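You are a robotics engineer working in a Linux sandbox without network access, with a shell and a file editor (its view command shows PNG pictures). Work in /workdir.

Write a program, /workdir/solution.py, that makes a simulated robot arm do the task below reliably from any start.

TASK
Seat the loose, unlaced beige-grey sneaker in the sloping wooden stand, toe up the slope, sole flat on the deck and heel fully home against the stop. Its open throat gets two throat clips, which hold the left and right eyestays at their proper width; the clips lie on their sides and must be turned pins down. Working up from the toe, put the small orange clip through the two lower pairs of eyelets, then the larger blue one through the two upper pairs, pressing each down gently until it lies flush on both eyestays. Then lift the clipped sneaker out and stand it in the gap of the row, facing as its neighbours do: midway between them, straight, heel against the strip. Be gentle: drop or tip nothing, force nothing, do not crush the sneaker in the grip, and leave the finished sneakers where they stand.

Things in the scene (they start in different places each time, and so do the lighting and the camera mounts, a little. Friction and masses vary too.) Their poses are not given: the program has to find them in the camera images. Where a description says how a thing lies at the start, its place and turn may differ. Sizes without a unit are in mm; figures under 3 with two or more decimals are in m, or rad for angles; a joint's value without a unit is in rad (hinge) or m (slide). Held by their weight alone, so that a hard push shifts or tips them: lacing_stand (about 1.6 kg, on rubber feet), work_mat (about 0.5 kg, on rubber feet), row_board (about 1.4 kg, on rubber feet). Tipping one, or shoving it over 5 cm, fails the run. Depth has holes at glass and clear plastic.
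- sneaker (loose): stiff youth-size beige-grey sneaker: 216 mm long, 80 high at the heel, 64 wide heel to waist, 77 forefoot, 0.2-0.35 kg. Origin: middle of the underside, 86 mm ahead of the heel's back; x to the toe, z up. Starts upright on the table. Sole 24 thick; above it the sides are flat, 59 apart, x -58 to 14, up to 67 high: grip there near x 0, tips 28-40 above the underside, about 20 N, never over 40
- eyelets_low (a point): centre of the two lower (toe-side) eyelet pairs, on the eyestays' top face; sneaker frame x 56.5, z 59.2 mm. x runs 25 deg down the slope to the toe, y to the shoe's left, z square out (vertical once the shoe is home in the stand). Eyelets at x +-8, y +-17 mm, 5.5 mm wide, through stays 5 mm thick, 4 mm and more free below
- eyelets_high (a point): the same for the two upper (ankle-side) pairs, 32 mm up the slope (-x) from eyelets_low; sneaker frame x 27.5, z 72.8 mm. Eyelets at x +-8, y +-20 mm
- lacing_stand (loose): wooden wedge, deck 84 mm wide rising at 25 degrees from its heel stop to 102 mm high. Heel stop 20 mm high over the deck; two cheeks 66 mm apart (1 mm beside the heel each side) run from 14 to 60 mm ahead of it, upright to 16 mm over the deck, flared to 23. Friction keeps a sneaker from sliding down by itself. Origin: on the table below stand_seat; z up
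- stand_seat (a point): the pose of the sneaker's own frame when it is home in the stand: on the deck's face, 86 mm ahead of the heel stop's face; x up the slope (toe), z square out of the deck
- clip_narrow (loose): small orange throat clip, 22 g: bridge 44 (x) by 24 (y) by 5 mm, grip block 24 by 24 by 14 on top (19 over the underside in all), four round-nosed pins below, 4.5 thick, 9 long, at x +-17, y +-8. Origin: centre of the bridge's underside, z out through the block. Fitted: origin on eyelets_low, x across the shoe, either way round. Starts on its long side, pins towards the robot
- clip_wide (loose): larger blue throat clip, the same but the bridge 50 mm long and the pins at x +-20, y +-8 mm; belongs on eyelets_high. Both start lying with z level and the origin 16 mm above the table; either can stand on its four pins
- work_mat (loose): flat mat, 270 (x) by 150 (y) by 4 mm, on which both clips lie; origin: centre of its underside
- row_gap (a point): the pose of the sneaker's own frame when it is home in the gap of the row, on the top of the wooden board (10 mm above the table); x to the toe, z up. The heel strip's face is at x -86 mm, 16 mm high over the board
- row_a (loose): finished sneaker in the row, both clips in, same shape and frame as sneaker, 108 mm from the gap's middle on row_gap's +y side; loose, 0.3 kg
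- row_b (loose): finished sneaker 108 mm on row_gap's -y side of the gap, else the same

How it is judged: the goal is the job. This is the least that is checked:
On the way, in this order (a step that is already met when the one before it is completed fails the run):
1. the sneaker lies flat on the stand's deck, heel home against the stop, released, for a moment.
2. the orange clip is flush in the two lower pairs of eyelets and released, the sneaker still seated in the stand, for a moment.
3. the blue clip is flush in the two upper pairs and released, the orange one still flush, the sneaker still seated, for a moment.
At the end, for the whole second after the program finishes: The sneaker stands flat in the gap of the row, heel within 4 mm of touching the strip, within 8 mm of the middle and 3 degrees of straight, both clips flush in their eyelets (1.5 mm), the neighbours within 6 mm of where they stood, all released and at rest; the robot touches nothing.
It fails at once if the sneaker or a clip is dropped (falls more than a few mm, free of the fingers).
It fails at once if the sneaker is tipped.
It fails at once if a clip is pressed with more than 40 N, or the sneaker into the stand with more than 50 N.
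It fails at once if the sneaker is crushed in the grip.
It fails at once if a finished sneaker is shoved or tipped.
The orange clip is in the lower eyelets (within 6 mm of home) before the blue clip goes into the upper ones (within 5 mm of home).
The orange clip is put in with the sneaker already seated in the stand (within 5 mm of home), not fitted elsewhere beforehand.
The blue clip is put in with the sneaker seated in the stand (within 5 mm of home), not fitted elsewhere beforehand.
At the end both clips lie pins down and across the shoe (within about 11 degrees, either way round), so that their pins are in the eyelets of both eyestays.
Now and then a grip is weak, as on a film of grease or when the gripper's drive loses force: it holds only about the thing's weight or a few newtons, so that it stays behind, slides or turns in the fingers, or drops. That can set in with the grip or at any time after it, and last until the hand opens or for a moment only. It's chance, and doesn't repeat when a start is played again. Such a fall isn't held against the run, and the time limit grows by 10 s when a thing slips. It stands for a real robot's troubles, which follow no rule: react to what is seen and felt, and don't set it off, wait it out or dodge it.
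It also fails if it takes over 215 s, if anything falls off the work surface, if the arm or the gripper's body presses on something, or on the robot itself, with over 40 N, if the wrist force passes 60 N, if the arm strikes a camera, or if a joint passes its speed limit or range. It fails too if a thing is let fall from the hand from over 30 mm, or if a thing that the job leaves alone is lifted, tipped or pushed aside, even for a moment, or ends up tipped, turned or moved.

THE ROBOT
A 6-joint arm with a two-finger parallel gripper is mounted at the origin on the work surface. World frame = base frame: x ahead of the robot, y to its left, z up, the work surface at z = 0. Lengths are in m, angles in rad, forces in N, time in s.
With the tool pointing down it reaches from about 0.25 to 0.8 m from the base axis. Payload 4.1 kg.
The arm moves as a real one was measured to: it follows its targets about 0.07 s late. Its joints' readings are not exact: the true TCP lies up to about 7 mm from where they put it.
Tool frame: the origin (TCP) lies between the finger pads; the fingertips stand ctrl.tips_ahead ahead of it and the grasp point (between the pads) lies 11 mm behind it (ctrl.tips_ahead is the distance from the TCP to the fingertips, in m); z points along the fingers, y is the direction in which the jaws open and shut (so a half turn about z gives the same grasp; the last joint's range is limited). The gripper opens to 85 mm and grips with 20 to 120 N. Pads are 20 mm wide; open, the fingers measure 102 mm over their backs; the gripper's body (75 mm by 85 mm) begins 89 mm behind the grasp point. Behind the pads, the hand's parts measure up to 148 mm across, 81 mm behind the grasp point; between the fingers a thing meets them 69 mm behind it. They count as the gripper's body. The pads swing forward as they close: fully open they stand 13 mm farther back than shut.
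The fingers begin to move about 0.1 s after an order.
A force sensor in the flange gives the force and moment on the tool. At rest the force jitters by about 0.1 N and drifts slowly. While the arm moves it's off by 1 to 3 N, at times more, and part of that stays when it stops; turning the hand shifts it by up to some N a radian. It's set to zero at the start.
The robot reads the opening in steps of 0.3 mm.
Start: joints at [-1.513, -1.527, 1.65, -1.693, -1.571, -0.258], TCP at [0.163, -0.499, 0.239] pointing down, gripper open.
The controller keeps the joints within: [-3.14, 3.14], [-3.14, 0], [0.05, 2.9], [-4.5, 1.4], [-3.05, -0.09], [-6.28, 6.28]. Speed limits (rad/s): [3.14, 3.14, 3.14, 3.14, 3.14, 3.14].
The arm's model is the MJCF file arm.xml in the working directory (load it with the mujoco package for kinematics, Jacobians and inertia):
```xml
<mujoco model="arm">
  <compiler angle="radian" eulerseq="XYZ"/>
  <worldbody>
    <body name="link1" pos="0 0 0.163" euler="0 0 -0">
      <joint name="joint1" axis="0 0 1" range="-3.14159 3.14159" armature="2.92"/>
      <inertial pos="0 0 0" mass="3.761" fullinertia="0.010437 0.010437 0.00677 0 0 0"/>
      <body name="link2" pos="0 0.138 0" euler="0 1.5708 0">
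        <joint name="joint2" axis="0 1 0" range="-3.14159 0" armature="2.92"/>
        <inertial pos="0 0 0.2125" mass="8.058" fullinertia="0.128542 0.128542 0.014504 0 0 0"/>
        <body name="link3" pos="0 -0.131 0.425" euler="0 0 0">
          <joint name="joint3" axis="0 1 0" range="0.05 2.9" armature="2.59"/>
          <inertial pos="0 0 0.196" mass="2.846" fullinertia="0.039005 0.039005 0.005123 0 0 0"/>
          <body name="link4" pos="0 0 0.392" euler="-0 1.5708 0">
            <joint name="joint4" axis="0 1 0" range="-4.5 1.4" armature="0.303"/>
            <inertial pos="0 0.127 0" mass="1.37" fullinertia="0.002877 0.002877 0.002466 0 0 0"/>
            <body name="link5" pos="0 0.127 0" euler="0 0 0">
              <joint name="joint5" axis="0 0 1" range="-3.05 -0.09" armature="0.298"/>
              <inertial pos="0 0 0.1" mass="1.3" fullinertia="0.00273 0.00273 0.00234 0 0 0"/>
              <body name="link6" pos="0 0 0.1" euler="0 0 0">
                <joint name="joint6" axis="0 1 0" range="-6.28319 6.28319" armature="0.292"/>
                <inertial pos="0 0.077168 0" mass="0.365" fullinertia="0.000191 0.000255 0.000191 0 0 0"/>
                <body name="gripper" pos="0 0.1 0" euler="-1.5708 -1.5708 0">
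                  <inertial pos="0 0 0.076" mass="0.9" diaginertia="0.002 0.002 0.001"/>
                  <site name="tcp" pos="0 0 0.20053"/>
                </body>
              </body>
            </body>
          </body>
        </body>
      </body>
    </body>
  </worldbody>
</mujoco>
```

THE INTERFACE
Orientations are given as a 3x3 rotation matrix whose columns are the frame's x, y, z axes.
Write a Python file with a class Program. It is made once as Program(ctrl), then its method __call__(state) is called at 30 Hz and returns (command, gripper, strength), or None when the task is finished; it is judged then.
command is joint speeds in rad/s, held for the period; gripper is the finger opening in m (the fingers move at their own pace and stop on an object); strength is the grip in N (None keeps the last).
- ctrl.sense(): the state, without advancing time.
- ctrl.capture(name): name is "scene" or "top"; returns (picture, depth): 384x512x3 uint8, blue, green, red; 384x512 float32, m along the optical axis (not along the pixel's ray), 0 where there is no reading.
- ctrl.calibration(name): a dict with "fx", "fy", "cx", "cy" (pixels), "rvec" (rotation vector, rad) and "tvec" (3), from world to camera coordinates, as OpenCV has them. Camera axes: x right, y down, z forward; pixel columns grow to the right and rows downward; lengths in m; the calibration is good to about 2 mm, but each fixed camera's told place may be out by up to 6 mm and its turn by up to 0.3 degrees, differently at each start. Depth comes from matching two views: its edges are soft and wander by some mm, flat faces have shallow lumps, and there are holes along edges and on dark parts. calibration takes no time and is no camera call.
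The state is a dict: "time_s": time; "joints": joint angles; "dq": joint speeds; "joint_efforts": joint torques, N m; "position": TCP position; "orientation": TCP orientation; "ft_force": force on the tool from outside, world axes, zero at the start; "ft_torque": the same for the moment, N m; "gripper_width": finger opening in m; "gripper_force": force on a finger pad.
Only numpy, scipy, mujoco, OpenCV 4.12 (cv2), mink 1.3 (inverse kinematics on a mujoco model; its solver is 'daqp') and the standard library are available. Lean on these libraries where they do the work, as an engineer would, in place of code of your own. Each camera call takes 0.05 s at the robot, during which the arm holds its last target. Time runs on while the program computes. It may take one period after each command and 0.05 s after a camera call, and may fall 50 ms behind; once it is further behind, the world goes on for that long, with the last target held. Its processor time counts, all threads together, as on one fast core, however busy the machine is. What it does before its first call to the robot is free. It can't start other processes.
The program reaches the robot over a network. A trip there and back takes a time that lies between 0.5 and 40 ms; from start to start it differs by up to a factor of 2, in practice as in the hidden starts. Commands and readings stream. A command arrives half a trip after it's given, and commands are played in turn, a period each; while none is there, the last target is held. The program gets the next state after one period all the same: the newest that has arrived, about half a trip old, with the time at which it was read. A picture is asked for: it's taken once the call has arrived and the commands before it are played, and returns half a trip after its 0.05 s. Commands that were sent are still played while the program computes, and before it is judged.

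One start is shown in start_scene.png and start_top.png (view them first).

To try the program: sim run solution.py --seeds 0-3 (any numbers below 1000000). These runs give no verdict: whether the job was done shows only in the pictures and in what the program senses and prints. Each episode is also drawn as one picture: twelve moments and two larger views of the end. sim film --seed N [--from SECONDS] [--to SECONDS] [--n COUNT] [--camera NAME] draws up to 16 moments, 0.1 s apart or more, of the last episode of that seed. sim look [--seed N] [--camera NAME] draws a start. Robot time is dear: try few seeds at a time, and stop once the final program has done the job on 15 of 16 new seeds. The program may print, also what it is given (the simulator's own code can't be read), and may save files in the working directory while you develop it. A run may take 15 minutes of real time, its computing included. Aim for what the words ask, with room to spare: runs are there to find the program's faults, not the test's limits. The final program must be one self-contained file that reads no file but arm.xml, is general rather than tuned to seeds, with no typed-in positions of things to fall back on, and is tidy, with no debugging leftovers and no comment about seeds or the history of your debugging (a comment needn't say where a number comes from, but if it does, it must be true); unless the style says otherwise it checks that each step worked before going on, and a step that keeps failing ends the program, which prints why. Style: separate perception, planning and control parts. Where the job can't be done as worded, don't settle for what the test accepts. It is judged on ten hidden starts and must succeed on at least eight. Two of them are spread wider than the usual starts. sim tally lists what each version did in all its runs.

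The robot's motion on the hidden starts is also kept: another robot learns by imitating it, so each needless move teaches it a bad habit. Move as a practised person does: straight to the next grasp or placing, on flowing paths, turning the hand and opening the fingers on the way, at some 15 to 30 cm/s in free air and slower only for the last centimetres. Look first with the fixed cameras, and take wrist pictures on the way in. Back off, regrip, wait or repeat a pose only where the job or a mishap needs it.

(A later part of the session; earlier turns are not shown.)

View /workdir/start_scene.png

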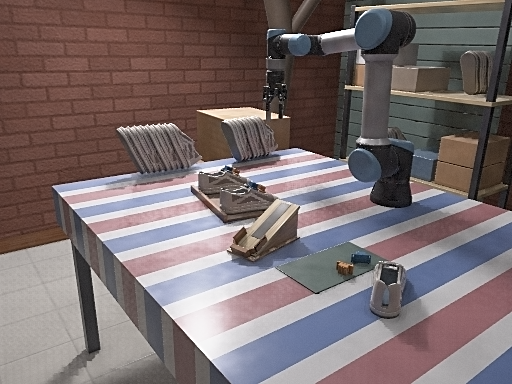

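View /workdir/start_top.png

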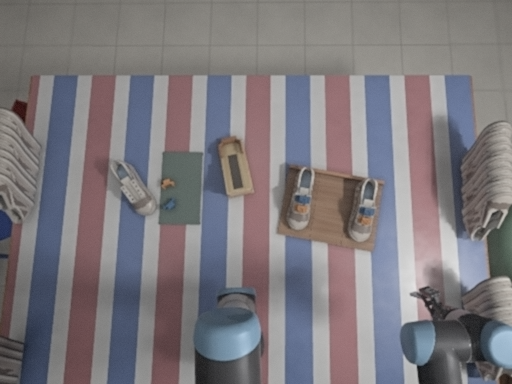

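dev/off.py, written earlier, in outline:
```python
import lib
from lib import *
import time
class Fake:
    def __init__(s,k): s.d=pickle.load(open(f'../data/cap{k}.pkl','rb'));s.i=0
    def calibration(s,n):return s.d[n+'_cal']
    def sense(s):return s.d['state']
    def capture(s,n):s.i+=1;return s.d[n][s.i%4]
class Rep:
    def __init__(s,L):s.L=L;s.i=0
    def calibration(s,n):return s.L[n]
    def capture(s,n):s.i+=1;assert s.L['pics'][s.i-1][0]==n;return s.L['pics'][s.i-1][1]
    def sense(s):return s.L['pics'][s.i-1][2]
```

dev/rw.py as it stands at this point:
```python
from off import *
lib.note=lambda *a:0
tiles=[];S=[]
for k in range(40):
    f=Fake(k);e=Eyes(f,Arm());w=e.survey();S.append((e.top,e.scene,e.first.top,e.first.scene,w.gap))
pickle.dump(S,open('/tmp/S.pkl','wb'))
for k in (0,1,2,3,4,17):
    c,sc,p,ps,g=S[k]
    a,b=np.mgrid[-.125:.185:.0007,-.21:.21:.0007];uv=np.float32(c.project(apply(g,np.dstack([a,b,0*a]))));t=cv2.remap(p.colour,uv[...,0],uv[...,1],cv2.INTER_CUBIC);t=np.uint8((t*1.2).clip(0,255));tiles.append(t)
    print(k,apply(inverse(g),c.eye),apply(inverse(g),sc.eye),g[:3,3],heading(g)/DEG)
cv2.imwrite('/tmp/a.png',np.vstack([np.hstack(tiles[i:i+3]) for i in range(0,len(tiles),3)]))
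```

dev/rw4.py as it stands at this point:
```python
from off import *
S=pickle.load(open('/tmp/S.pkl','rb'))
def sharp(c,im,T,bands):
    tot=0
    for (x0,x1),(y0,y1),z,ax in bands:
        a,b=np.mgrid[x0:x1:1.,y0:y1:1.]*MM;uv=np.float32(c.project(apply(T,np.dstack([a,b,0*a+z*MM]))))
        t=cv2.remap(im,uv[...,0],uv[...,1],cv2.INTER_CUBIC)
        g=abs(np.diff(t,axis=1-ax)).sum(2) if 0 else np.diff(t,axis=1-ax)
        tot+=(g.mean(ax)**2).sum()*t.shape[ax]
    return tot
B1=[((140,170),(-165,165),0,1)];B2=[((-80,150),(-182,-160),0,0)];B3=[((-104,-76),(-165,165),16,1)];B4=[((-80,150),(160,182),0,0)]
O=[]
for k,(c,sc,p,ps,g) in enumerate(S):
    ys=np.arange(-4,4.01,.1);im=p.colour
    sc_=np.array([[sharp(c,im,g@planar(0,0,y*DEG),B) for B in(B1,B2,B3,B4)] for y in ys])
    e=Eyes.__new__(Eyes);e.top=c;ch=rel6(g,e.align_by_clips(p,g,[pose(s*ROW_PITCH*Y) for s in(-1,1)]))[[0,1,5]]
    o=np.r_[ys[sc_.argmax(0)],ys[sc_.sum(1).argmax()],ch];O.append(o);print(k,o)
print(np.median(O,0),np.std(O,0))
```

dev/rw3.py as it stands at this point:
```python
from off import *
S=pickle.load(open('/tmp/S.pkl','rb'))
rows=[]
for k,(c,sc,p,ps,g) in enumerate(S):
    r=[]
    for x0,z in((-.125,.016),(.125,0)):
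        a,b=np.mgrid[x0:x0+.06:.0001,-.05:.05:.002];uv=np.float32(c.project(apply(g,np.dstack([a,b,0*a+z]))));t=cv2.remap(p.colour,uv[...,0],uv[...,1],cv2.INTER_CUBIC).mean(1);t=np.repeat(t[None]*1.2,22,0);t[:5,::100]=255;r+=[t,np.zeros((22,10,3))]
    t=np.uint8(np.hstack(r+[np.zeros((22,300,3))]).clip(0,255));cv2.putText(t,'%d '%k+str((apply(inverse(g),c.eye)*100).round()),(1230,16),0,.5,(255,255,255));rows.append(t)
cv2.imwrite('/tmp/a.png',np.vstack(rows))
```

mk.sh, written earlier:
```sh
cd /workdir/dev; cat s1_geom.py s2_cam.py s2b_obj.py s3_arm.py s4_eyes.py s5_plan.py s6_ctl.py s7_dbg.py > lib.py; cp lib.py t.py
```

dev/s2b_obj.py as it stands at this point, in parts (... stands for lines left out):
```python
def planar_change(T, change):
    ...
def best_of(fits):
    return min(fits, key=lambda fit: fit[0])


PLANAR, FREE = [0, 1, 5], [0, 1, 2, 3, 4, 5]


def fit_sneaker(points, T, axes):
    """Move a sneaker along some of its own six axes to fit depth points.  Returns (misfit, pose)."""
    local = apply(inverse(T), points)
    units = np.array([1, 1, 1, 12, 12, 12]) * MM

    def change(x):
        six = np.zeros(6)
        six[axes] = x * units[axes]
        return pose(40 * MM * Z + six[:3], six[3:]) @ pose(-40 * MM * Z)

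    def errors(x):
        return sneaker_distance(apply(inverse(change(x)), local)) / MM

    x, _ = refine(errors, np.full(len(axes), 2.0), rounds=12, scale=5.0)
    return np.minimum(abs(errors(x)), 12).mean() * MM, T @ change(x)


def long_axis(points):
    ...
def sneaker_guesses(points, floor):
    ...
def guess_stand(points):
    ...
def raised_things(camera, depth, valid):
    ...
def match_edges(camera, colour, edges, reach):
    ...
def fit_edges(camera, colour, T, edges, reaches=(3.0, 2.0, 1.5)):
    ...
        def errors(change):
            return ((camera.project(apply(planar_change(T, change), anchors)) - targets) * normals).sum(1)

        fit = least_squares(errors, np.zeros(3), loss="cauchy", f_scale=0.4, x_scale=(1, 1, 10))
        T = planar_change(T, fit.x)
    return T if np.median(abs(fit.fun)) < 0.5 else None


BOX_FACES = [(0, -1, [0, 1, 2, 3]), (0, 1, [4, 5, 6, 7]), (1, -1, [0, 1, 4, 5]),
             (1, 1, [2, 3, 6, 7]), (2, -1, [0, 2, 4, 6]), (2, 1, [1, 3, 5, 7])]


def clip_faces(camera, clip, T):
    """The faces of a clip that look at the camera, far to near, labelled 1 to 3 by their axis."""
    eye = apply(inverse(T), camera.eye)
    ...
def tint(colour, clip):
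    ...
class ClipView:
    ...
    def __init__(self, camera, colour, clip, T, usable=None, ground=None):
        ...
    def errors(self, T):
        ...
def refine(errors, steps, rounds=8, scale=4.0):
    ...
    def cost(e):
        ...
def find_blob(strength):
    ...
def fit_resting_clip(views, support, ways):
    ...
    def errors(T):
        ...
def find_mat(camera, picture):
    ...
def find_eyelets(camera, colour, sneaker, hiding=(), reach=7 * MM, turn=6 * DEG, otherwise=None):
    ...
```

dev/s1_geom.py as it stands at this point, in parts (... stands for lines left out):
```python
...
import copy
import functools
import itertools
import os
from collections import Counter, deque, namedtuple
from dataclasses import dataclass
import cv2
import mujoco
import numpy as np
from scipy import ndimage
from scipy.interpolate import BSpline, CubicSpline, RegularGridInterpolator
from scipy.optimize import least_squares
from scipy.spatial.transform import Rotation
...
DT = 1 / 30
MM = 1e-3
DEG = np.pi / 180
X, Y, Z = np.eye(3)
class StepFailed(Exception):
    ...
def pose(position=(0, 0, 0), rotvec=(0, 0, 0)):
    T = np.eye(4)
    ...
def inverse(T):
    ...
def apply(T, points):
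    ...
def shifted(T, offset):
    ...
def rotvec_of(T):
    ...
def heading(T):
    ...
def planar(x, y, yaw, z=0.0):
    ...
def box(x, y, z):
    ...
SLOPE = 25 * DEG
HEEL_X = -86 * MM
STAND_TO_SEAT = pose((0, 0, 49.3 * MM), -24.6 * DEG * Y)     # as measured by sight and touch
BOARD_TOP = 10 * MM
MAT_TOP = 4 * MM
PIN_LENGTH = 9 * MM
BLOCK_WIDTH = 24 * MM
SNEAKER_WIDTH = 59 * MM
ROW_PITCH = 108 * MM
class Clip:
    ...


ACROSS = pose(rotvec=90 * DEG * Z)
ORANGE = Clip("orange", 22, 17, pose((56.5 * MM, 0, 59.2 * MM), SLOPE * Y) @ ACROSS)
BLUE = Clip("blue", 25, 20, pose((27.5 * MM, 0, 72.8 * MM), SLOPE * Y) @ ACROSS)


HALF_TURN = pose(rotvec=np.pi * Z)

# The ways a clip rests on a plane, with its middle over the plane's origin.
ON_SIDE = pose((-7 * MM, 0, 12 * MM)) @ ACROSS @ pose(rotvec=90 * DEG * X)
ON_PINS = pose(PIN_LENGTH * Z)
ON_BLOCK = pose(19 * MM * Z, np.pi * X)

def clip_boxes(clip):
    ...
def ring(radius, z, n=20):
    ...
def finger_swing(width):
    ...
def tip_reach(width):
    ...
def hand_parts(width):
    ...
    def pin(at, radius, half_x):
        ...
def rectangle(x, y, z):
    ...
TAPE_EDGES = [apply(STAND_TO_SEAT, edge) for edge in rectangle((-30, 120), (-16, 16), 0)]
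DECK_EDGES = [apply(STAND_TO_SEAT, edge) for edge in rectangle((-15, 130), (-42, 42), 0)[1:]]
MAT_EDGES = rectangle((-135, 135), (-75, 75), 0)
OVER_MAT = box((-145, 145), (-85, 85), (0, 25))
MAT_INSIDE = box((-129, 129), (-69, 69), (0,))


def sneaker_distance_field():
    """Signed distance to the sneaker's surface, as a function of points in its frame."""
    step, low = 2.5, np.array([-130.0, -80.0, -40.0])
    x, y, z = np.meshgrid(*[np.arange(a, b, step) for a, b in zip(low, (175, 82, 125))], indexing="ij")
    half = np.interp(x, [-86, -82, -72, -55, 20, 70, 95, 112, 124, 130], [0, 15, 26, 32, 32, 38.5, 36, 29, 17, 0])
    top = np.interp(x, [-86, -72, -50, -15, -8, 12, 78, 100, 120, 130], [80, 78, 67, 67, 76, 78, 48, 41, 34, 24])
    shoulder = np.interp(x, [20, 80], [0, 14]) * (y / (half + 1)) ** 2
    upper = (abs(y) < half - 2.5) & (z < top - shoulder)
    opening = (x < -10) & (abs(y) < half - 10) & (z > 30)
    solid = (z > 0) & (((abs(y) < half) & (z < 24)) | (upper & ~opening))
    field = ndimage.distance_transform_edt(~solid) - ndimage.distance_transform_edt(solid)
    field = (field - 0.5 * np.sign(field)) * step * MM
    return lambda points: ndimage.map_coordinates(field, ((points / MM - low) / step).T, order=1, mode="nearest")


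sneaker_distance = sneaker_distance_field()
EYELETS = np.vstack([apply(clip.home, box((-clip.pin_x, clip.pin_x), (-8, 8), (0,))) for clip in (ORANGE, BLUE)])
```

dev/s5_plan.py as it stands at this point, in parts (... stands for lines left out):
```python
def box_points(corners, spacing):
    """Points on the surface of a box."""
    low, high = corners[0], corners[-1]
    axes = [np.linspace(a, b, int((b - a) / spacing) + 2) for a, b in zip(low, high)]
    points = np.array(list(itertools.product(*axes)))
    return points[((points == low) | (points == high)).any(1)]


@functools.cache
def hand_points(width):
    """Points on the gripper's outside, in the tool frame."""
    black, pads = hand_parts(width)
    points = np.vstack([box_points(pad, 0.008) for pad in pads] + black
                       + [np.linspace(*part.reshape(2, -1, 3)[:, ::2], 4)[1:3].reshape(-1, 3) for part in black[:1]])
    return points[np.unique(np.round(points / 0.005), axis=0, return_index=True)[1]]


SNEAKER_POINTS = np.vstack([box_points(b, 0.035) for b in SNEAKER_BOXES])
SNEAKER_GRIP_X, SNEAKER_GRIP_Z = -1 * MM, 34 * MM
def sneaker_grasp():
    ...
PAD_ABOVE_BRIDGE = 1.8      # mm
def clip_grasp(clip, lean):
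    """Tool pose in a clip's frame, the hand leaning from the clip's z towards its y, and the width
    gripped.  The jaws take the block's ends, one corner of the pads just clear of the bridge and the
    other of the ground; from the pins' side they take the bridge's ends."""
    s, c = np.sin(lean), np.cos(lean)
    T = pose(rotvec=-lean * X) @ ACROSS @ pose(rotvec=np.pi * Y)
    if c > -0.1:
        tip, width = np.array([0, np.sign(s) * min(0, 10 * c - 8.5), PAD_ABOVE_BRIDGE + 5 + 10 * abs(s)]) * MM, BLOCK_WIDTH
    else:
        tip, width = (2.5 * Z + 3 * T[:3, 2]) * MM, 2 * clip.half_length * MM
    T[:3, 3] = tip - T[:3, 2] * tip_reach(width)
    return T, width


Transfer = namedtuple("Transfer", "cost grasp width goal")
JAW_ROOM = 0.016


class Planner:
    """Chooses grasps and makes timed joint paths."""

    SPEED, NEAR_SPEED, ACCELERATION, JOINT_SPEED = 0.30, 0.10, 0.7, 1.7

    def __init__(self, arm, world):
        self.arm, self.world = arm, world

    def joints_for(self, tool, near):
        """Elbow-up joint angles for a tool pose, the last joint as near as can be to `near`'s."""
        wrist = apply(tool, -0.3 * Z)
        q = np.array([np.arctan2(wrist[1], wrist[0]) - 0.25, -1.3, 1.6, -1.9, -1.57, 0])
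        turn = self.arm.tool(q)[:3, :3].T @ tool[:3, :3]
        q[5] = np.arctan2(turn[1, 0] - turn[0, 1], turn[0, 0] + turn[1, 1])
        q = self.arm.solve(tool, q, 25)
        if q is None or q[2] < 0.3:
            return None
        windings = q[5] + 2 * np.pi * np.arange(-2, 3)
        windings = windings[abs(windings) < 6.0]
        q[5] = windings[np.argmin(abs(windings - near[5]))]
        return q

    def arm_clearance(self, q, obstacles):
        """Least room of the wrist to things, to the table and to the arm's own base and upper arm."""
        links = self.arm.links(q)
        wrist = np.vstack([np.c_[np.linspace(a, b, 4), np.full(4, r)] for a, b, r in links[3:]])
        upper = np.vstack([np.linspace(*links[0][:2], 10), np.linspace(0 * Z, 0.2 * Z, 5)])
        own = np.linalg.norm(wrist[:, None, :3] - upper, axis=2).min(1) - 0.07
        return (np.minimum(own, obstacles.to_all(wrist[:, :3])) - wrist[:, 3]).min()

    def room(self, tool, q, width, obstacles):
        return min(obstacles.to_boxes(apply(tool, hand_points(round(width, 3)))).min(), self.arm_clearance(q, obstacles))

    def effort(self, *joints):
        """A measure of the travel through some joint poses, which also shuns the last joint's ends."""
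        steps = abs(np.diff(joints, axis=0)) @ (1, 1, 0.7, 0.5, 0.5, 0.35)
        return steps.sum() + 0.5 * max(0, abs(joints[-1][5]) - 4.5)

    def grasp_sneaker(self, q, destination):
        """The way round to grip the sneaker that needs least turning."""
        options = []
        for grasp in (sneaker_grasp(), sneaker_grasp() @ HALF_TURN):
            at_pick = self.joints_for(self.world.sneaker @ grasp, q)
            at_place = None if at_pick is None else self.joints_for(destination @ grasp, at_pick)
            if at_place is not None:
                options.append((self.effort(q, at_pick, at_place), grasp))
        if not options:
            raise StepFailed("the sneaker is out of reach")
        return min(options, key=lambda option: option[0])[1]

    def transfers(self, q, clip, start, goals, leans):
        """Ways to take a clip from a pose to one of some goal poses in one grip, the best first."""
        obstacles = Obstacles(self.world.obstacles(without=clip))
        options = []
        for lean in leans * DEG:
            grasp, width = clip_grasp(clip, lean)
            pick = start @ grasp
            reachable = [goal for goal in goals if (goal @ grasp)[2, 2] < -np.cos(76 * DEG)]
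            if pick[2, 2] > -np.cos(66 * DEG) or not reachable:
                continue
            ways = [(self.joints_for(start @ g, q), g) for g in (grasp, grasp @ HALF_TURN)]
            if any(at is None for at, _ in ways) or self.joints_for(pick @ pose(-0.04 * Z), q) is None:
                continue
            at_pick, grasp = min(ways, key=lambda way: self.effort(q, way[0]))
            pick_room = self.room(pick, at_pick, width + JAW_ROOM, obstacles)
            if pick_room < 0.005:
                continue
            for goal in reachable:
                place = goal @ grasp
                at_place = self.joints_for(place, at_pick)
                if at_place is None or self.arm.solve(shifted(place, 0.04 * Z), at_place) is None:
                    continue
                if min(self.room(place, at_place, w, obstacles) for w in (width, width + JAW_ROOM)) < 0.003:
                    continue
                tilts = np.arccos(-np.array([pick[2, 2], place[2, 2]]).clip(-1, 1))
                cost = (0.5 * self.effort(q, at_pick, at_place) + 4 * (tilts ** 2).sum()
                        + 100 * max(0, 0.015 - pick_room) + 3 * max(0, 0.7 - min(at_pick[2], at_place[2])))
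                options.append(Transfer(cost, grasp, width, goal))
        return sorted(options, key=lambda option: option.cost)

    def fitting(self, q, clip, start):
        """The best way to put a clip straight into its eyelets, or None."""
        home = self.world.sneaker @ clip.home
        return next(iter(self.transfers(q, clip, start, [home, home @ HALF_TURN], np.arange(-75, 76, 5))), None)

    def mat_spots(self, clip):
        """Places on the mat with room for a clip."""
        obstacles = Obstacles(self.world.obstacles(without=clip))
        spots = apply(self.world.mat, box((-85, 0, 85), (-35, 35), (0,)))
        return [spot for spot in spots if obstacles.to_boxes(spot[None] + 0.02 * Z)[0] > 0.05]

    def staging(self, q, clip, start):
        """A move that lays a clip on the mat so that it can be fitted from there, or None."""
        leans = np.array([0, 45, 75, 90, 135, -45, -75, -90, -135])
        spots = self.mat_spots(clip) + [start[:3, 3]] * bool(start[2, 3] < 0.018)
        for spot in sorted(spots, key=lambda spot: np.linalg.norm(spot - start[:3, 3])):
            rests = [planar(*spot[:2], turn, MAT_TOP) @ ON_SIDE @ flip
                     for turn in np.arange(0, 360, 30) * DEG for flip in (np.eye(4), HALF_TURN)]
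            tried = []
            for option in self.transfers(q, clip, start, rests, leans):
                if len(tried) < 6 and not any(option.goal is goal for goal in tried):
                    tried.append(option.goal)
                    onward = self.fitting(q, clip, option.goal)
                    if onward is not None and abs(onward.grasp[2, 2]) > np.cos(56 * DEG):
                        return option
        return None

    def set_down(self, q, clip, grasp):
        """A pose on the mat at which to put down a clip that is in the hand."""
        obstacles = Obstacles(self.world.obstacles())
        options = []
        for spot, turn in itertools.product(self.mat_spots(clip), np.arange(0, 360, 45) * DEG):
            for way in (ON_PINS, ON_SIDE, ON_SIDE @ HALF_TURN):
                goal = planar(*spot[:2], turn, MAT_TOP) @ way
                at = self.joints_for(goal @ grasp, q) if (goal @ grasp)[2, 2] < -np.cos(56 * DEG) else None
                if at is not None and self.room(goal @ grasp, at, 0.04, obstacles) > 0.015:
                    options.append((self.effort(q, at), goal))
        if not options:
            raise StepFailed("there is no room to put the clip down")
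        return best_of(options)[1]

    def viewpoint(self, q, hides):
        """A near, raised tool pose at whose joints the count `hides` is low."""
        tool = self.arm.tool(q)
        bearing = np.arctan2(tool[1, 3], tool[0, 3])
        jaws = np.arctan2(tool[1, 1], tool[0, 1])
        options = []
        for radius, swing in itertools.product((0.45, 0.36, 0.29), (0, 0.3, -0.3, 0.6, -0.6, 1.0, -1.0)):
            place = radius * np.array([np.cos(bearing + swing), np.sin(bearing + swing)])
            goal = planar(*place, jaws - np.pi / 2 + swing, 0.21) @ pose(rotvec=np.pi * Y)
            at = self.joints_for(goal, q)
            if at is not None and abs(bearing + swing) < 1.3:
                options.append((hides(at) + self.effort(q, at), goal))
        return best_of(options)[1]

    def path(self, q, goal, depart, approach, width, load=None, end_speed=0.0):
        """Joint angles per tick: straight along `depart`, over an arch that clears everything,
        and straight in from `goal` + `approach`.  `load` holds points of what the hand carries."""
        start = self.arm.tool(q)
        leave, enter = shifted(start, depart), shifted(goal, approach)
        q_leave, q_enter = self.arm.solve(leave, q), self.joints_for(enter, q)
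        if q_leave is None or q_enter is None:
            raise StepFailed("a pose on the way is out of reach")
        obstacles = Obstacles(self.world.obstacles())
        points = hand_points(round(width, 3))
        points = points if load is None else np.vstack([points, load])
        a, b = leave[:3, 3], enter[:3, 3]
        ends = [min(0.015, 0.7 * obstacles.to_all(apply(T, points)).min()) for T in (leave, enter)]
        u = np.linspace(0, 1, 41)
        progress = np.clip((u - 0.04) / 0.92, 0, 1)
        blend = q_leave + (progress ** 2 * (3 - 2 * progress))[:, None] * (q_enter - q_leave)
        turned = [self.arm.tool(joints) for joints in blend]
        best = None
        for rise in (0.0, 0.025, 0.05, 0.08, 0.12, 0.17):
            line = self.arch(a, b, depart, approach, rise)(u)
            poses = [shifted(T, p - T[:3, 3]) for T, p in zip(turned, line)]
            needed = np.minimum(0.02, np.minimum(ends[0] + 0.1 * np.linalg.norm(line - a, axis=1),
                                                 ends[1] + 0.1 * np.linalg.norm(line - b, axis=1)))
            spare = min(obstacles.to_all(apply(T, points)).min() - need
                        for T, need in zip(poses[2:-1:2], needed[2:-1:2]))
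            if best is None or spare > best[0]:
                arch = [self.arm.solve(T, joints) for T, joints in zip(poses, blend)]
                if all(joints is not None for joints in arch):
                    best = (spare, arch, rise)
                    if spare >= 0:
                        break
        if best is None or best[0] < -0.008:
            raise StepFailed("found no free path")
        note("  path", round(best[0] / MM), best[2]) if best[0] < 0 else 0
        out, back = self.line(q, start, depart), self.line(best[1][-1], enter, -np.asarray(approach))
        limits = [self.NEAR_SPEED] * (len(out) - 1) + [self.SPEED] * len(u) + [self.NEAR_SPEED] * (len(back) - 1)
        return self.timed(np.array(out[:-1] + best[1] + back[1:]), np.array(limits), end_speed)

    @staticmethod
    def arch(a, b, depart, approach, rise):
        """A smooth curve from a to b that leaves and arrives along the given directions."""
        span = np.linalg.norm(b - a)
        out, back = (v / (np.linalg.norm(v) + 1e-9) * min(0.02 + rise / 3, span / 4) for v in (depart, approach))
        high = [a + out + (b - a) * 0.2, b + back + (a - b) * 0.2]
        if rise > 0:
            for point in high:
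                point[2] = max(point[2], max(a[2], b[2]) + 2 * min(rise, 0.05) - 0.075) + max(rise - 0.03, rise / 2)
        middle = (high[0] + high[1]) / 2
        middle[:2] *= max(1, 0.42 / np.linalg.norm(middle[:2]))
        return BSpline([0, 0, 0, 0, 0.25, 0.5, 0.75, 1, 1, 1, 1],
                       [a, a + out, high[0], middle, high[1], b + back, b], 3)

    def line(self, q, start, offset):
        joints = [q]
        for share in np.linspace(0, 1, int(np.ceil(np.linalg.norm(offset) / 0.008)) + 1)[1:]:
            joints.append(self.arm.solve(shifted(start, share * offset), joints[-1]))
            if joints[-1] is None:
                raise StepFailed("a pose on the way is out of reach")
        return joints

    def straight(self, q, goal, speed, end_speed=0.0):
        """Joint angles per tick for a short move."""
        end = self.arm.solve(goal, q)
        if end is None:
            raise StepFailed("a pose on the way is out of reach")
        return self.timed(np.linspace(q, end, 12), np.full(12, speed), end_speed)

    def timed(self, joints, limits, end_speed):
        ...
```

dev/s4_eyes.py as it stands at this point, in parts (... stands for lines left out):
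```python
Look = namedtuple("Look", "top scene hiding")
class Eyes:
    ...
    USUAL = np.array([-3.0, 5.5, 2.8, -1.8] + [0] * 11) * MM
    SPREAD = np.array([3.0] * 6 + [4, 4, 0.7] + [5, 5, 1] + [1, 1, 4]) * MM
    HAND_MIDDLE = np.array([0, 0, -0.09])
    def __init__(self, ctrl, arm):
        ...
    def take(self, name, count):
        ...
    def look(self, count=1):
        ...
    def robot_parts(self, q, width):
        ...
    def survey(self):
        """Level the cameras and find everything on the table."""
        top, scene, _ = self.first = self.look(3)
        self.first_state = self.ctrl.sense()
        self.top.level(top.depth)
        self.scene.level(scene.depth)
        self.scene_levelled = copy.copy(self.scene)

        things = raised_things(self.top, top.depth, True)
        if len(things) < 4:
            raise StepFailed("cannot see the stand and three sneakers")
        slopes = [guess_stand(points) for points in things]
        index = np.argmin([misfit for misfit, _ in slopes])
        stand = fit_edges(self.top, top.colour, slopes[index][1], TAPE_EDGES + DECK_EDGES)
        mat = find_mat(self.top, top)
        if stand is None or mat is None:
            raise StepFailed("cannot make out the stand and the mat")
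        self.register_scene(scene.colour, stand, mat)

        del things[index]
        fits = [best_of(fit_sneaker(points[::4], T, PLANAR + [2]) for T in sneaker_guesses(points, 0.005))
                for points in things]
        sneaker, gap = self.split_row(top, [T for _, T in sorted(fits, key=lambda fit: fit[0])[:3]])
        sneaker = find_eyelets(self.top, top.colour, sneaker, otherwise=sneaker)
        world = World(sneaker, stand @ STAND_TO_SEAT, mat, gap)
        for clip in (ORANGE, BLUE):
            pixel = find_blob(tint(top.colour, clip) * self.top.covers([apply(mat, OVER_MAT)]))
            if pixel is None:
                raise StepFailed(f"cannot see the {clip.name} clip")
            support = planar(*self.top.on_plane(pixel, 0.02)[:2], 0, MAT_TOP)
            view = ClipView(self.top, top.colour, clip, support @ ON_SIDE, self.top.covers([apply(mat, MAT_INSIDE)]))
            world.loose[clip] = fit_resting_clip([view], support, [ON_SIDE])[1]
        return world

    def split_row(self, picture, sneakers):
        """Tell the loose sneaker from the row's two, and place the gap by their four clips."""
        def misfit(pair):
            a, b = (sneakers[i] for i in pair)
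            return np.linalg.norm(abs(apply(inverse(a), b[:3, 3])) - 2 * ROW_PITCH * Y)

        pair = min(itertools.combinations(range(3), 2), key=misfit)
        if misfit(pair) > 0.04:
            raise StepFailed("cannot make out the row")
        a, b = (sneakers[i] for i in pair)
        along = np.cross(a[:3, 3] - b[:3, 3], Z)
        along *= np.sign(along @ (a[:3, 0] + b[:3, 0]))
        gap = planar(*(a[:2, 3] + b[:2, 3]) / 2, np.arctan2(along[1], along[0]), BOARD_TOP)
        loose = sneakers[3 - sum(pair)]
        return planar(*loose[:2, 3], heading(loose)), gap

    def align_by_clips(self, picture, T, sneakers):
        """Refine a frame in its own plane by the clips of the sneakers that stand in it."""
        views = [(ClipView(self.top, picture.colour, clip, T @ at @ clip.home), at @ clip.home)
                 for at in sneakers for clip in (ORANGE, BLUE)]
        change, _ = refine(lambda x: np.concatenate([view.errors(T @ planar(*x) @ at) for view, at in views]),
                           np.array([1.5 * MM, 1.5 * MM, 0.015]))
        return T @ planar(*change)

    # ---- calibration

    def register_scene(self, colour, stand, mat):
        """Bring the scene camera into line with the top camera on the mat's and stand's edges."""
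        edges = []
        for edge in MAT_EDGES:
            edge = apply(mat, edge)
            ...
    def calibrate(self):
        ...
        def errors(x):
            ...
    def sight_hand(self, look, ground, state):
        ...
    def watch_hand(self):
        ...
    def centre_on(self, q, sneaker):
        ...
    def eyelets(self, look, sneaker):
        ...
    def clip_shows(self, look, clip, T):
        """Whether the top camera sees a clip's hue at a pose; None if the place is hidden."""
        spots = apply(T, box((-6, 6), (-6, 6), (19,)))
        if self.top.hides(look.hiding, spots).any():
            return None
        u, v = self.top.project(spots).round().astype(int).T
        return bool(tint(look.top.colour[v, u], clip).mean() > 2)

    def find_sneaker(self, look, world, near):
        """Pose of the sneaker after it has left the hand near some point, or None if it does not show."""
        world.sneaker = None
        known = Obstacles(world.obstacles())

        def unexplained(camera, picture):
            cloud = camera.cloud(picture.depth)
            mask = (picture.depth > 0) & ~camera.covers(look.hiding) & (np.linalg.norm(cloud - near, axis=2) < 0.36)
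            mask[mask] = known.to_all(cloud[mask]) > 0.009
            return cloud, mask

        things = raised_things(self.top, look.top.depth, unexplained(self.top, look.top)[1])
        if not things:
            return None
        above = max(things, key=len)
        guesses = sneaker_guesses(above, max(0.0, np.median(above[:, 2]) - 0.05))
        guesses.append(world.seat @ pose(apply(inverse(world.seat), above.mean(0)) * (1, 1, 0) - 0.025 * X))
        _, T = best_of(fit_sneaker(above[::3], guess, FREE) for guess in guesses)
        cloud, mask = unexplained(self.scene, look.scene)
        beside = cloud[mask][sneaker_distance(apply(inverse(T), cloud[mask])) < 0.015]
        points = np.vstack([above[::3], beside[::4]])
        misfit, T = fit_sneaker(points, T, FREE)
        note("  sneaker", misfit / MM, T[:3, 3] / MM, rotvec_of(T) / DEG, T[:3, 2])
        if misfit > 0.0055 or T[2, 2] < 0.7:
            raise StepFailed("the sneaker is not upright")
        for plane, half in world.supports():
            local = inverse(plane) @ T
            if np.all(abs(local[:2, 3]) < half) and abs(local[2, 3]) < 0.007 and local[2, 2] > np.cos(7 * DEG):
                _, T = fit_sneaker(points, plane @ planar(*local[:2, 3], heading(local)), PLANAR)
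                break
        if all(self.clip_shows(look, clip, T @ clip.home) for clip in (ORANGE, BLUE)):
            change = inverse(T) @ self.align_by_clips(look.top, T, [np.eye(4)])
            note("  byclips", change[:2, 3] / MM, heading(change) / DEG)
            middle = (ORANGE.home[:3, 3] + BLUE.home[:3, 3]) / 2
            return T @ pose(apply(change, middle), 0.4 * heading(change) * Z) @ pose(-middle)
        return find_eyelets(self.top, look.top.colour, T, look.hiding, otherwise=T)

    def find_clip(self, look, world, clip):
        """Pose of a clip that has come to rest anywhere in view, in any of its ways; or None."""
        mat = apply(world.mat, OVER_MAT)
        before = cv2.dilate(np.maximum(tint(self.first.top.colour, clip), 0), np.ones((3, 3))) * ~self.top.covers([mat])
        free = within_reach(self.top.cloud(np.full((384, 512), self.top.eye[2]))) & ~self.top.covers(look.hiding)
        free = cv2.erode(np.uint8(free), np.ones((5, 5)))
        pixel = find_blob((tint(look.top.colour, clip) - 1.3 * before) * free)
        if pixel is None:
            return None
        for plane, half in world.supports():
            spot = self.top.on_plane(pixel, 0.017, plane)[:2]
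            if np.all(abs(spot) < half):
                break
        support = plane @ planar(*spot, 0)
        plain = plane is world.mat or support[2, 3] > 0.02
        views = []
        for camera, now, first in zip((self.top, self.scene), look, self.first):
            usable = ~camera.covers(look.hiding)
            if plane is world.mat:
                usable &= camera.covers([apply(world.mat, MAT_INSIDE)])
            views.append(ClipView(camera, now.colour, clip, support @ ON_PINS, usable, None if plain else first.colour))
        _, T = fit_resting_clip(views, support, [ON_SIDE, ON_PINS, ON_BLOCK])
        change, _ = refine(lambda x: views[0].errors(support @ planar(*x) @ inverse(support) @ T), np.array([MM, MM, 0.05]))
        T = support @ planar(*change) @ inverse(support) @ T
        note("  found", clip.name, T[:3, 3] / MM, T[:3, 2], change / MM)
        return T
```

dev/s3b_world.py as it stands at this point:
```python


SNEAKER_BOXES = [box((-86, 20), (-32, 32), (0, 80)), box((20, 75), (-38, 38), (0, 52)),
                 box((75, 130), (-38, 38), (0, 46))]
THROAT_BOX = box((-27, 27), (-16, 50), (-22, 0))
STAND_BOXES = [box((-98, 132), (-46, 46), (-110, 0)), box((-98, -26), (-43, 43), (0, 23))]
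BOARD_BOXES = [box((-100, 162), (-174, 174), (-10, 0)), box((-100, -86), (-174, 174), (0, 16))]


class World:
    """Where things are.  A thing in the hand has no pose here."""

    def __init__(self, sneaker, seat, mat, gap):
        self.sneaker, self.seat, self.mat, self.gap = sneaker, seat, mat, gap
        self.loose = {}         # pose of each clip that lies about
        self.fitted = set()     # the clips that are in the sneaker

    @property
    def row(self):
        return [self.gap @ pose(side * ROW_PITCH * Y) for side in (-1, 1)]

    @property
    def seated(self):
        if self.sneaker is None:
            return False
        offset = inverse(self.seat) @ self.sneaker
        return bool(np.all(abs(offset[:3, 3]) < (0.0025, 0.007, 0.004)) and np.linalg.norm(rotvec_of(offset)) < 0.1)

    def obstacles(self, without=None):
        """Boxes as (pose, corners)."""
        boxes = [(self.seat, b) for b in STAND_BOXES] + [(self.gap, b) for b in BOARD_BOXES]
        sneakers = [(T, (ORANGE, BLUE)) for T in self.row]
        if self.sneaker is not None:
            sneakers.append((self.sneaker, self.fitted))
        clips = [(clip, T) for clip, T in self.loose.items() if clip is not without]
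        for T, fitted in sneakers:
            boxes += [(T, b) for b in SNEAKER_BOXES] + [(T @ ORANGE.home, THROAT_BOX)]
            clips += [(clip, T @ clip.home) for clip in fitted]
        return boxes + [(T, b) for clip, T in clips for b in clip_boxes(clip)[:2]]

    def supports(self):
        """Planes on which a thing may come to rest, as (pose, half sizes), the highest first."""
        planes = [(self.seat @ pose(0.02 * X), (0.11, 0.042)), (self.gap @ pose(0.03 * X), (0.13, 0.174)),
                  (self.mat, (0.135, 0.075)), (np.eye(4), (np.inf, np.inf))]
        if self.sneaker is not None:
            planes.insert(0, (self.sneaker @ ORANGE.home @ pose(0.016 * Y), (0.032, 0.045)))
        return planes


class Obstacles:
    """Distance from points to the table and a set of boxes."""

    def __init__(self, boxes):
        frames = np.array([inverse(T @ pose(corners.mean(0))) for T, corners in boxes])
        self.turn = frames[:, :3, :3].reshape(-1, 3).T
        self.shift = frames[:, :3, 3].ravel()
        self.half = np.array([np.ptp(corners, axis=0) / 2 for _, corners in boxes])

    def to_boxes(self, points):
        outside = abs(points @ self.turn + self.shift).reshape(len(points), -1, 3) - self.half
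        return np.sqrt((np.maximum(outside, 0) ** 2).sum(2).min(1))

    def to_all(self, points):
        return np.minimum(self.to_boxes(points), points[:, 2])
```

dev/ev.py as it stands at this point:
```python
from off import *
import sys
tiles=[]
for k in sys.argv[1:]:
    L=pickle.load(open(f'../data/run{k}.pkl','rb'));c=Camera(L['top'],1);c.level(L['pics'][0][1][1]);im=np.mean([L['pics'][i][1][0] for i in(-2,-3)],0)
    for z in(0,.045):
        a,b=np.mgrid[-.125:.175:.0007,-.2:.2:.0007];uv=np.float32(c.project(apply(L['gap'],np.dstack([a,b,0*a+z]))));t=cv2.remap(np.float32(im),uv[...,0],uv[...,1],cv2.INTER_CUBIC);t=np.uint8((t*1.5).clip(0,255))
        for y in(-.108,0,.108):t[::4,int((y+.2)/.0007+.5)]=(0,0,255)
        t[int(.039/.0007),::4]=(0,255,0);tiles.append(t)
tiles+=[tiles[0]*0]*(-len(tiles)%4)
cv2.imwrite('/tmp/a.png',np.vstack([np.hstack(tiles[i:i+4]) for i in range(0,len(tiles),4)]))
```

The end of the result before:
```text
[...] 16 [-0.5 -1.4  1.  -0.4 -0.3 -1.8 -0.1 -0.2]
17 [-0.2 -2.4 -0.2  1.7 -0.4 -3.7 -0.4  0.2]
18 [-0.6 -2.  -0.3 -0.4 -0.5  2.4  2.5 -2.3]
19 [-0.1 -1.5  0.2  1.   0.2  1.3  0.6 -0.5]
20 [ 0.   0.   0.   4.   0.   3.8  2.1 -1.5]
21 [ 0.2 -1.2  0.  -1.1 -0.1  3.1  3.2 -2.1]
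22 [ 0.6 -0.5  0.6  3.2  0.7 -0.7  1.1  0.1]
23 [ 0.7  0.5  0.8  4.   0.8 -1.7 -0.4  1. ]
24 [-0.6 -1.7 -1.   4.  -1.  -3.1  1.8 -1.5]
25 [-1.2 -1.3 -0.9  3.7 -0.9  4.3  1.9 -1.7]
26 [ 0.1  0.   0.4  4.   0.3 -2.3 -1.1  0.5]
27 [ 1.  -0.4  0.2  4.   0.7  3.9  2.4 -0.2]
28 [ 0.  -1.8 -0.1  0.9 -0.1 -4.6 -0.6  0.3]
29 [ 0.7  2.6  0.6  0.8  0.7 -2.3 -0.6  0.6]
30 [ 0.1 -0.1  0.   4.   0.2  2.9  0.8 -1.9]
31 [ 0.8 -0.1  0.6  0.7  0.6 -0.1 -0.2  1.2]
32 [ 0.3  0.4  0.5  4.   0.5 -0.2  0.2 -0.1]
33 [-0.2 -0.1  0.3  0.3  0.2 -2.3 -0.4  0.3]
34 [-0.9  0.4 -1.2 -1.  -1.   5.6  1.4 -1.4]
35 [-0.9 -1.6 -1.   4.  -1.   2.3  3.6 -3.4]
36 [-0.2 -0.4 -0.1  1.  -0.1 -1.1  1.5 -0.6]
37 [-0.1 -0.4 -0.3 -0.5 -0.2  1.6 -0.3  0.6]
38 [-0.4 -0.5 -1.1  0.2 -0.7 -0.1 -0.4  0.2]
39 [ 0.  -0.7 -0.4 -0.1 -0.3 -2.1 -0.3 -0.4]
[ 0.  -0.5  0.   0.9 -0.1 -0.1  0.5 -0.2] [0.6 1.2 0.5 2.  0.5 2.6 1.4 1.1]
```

```bash
cd /workdir/dev; python - <<'E'
s=open('s2b_obj.py').read()
s=s.replace('''def fit_sneaker(points, T, axes):''','''def fit_sneaker(points, T, axes, clips=()):''')
s=s.replace('''return sneaker_distance(apply(inverse(change(x)), local)) / MM''','''return sneaker_distance(clips)(apply(inverse(change(x)), local)) / MM''')
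s=s.replace('''BOX_FACES = [''','''def square_to_board(camera, colour, gap):
    """Turn the gap's frame until the board's front edge and its heel strip run straight across it.
    Shadows shift such edges but do not turn them."""
    def sharpness(T):
        total = 0.0
        for x, z in ((155, 0), (-90, 16)):
            ahead, across = np.mgrid[x - 15:x + 15, -165:166:2]
            pixels = np.float32(camera.project(apply(T, np.dstack([ahead, across, np.full(ahead.shape, z)]) * MM)))
            profile = cv2.remap(colour, pixels[..., 0], pixels[..., 1], cv2.INTER_CUBIC).mean(1)
            total += (np.diff(profile, axis=0) ** 2).sum()
        return total

    return max((gap @ pose(rotvec=turn * DEG * Z) for turn in np.linspace(-2.5, 2.5, 26)), key=sharpness)


BOX_FACES = [''')
open('s2b_obj.py','w').write(s)
s=open('s1_geom.py').read()
s=s.replace('''def sneaker_distance_field():
    """Signed distance to the sneaker's surface, as a function of points in its frame."""''','''@functools.cache
def sneaker_distance(clips):
    """Signed distance to a sneaker with some clips in it, as a function of points in its frame."""''')
s=s.replace('''    field = ndimage.distance_transform_edt(~solid)''','''    for clip in clips:
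        local = apply(inverse(clip.home), np.stack([x, y, z], -1) * MM)
        for corners in clip_boxes(clip)[:2]:
            solid |= np.all((local > corners[0]) & (local < corners[-1]), -1)
    field = ndimage.distance_transform_edt(~solid)''')
s=s.replace("sneaker_distance = sneaker_distance_field()\n","")
open('s1_geom.py','w').write(s)
s=open('s4_eyes.py').read()
s=s.replace("heading(loose)), gap","heading(loose)), square_to_board(self.top, picture.colour, gap)")
open('s4_eyes.py','w').write(s)
E
sh mk.sh; cat > rw5.py <<'E'
from off import *
lib.note=lambda *a:0
O=[]
for k in range(40):
    f=Fake(k);e=Eyes(f,Arm());w=e.survey();th=raised_things(e.top,e.first.top.depth,True);o=[]
    cl=e.scene.cloud(e.first.scene.depth)[e.first.scene.depth>0];cl=cl[cl[:,2]>.02]
    for T,cs in((w.sneaker,()),(w.row[0],(ORANGE,BLUE)),(w.row[1],(ORANGE,BLUE))):
        p=min(th,key=lambda p:np.linalg.norm(p.mean(0)-T[:3,3]))[::2]
        m,A=fit_sneaker(p,T@planar(.003,.003,.03),PLANAR,cs);m2,B=fit_sneaker(p,T@planar(.003,.003,.03),FREE,cs)
        o+=[*rel6(T,A)[[0,1,5]],m*1000,(m-m2)*1000,*rel6(T,B)[2:5]]
    O.append(o)
O=np.array(O)
for f in(np.mean,np.std,np.min,np.max):print(f(O,0).reshape(3,-1))
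E
python rw5.py
```

```text
[[-4.   0.7  0.3  2.6  0.2 -1.6  1.9  0. ]
 [-3.6 -0.2 -0.7  2.2  0.1 -1.1 -1.3  0.1]
 [-3.2  0.2 -0.9  2.2  0.1 -0.7 -1.2  0.3]]
[[2.3 1.3 1.1 0.2 0.1 0.7 4.3 0.7]
 [1.  0.5 0.6 0.1 0.1 0.6 1.5 0.5]
 [1.  0.6 0.5 0.1 0.  0.6 1.7 0.4]]
[[-8.5 -2.4 -1.9  2.3  0.1 -3.7 -7.3 -1.5]
 [-6.7 -1.4 -1.8  2.   0.  -2.3 -4.5 -0.9]
 [-5.8 -1.  -2.2  2.1 -0.  -1.9 -4.  -0.5]]
[[ 2.3  2.9  2.6  3.3  0.4  0.2  8.2  1.6]
 [-1.7  1.   0.5  2.3  0.2  0.2  2.4  1. ]
 [-1.3  1.4  0.1  2.7  0.2  0.5  6.   1. ]]
```

```bash
cd /workdir/dev; python - <<'E'
s=open('s1_geom.py').read()
s=s.replace("[-86, -82, -72, -55, 20, 70, 95, 112, 124, 130]","[-89, -85, -75, -58, 16, 66, 91, 108, 120, 127]")
s=s.replace("[-86, -72, -50, -15, -8, 12, 78, 100, 120, 130]","[-89, -75, -54, -19, -12, 8, 74, 96, 116, 127]")
s=s.replace("np.interp(x, [20, 80], [0, 14])","np.interp(x, [16, 76], [0, 14])").replace("(x < -10) & (abs(y)","(x < -14) & (abs(y)")
s=s.replace('''HALF_TURN = pose(rotvec=np.pi * Z)''','''CLIPS = (ORANGE, BLUE)
HALF_TURN = pose(rotvec=np.pi * Z)''').replace('''@ ACROSS)


CLIPS''','''@ ACROSS)
CLIPS''').replace("for clip in (ORANGE, BLUE)","for clip in CLIPS")
open('s1_geom.py','w').write(s)
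s=open('s4_eyes.py').read()
a=s.index("        fits = [best_of(fit_sneaker(points[::4]");b=s.index("        sneaker = find_eyelets(self.top, top.colour, sneaker, otherwise")
s=s[:a]+'''        sneaker, gap = self.split_row(things)
        gap = square_to_board(self.top, top.colour, gap)
'''+s[b:]
a=s.index("    def split_row");b=s.index("    # ---- calibration")
s=s[:a]+'''    @staticmethod
    def split_row(things):
        """Tell the loose sneaker from the row's two.  Returns its pose and the gap's."""
        fits = [(*best_of(fit_sneaker(points[::4], T, PLANAR + [2]) for T in sneaker_guesses(points, 0.005)), points)
                for points in things]
        _, poses, clouds = zip(*sorted(fits, key=lambda fit: fit[0])[:3])

        def misfit(pair):
            a, b = (poses[i] for i in pair)
            return np.linalg.norm(abs(apply(inverse(a), b[:3, 3])) - 2 * ROW_PITCH * Y)

        def standing(i, z):
            return planar(*poses[i][:2, 3], heading(poses[i]), z)

        pair = min(itertools.combinations(range(3), 2), key=misfit)
        if misfit(pair) > 0.04:
            raise StepFailed("cannot make out the row")
        a, b = (fit_sneaker(clouds[i][::2], standing(i, BOARD_TOP), PLANAR, CLIPS)[1] for i in pair)
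        along = np.cross(a[:3, 3] - b[:3, 3], Z)
        along *= np.sign(along @ (a[:3, 0] + b[:3, 0]))
        gap = planar(*(a[:2, 3] + b[:2, 3]) / 2, np.arctan2(along[1], along[0]), BOARD_TOP)
        return standing(3 - sum(pair), 0), gap

'''+s[b:]
a=s.index("    def find_sneaker");b=s.index("    def find_clip")
s=s[:a]+'''    def find_sneaker(self, look, world, near):
        """Pose of the sneaker after it has left the hand near some point, or None if it does not show."""
        world.sneaker = None
        known = Obstacles(world.obstacles())
        clips = tuple(clip for clip in CLIPS if clip in world.fitted)

        def unexplained(camera, picture):
            cloud = camera.cloud(picture.depth)
            mask = (picture.depth > 0) & ~camera.covers(look.hiding) & (np.linalg.norm(cloud - near, axis=2) < 0.36)
            mask[mask] = known.to_all(cloud[mask]) > 0.009
            return cloud, mask

        things = raised_things(self.top, look.top.depth, unexplained(self.top, look.top)[1])
        if not things:
            return None
        above = max(things, key=len)
        guesses = sneaker_guesses(above, max(0.0, np.median(above[:, 2]) - 0.05))
        guesses.append(world.seat @ pose(apply(inverse(world.seat), above.mean(0)) * (1, 1, 0) - 0.025 * X))
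        _, T = best_of(fit_sneaker(above[::3], guess, FREE, clips) for guess in guesses)
        cloud, mask = unexplained(self.scene, look.scene)
        beside = cloud[mask][sneaker_distance(clips)(apply(inverse(T), cloud[mask])) < 0.015]
        points = np.vstack([above[::2], beside[::4]])
        misfit, T = fit_sneaker(points, T, FREE, clips)
        note("  sneaker", misfit / MM, T[:3, 3] / MM, rotvec_of(T) / DEG, T[:3, 2])
        if misfit > 0.0055 or T[2, 2] < 0.7:
            raise StepFailed("the sneaker is not upright")
        # Depth tells tilt poorly, so lying flat on a support is preferred if that fits about as well.
        for plane, half in world.supports():
            local = inverse(plane) @ T
            if np.all(abs(local[:2, 3]) < half):
                flat_misfit, flat = fit_sneaker(points, plane @ planar(*local[:2, 3], heading(local)), PLANAR, clips)
                note("  flat", flat_misfit / MM, (inverse(plane) @ flat)[:3, 3] / MM, heading(inverse(plane) @ flat) / DEG)
                if flat_misfit < misfit + 0.7 * MM:
                    T = flat
                    break
        return T if clips else find_eyelets(self.top, look.top.colour, T, look.hiding, otherwise=T)

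'''+s[b:]
s=s.replace("(ORANGE, BLUE)","CLIPS")
open('s4_eyes.py','w').write(s)
for f in('s3b_world.py','s6_ctl.py'):
    s=open(f).read().replace("(ORANGE, BLUE)","CLIPS");open(f,'w').write(s)
E
sh mk.sh; python rw5.py; python rw.py >/dev/null; sed -i 's/;ch=rel6.*$/;ch=[0]/' rw4.py; python rw4.py | tail -1; python rw3.py
python - <<'E'
import sys;sys.path.insert(0,'.')
from off import *
import os
for k in range(5,13):
    L=pickle.load(open(f'../data/run{k}.pkl','rb'));print(k,[(round(t,1),a[0]) for t,a in L['notes'] if a[0] in('recover','  sneaker')],[round(p[2]['time_s'],1) for p in L['pics']])
E
```

View /tmp/a.png

```text
[[-0.3  0.7  0.3  2.6  0.2 -1.3  2.1 -0.1]
 [-0.2 -0.2 -0.7  2.1  0.1 -0.9 -1.1 -0.5]
 [ 0.2  0.2 -1.   2.2  0.1 -0.6 -1.1 -0.2]]
[[2.2 1.2 1.1 0.2 0.1 0.7 4.6 0.7]
 [0.7 0.5 0.6 0.1 0.1 0.6 1.6 0.4]
 [0.7 0.5 0.6 0.1 0.  0.6 1.7 0.4]]
[[-4.8 -2.4 -2.2  2.3  0.1 -3.5 -7.3 -1.6]
 [-2.5 -1.2 -1.8  2.   0.  -2.1 -4.4 -1.4]
 [-1.7 -0.9 -2.4  2.   0.  -1.8 -4.6 -1. ]]
[[5.6 3.  2.5 3.2 0.4 0.5 8.4 1.5]
 [1.7 0.9 0.6 2.3 0.3 0.4 2.8 0.3]
 [2.4 1.2 0.  2.6 0.1 0.5 6.2 0.5]]
[ 0.  -0.4  0.   0.9  0.   0. ] [0.3 1.  0.2 1.9 0.2 0. ]
5 [] [0.1, 0.1, 0.1, 0.2, 7.8, 7.8, 10.5, 10.5, 12.8, 12.8, 19.6, 19.7]
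6 [] [0.1, 0.1, 0.1, 0.2, 7.8, 7.8, 10.5, 10.6, 13.1, 13.1, 20.2, 20.3]
7 [] [0.1, 0.1, 0.1, 0.2, 8.3, 8.3, 11.0, 11.1, 13.2, 13.2, 20.2, 20.3]
8 [(14.5, 'recover'), (16.8, '  sneaker')] [0.1, 0.1, 0.1, 0.2, 7.9, 8.0, 16.9, 16.9, 17.0, 19.1, 19.1, 26.5, 26.5, 32.0, 32.1]
9 [] [0.1, 0.1, 0.1, 0.2, 8.4, 8.5, 10.8, 10.8, 13.3, 13.4, 20.9, 21.0, 34.9, 35.0, 35.0]
10 [] [0.1, 0.1, 0.1, 0.2, 7.8, 7.9, 10.3, 10.3, 12.5, 12.5, 19.6, 19.6, 34.5, 34.5, 34.6]
11 [] [0.1, 0.1, 0.1, 0.2, 7.6, 7.6, 9.9, 10.0, 11.9, 12.0, 20.0, 20.0, 24.9, 24.9, 40.6, 40.7, 40.7]
12 [(26.3, 'recover'), (33.6, '  sneaker'), (43.9, 'recover'), (46.5, '  sneaker')] [0.1, 0.1, 0.1, 0.2, 7.8, 7.8, 10.3, 10.3, 12.4, 12.4, 19.7, 19.7, 33.6, 33.7, 33.7, 37.9, 37.9, 46.6, 46.6, 46.7, 48.6, 48.7, 60.2, 60.3, 60.3]
```

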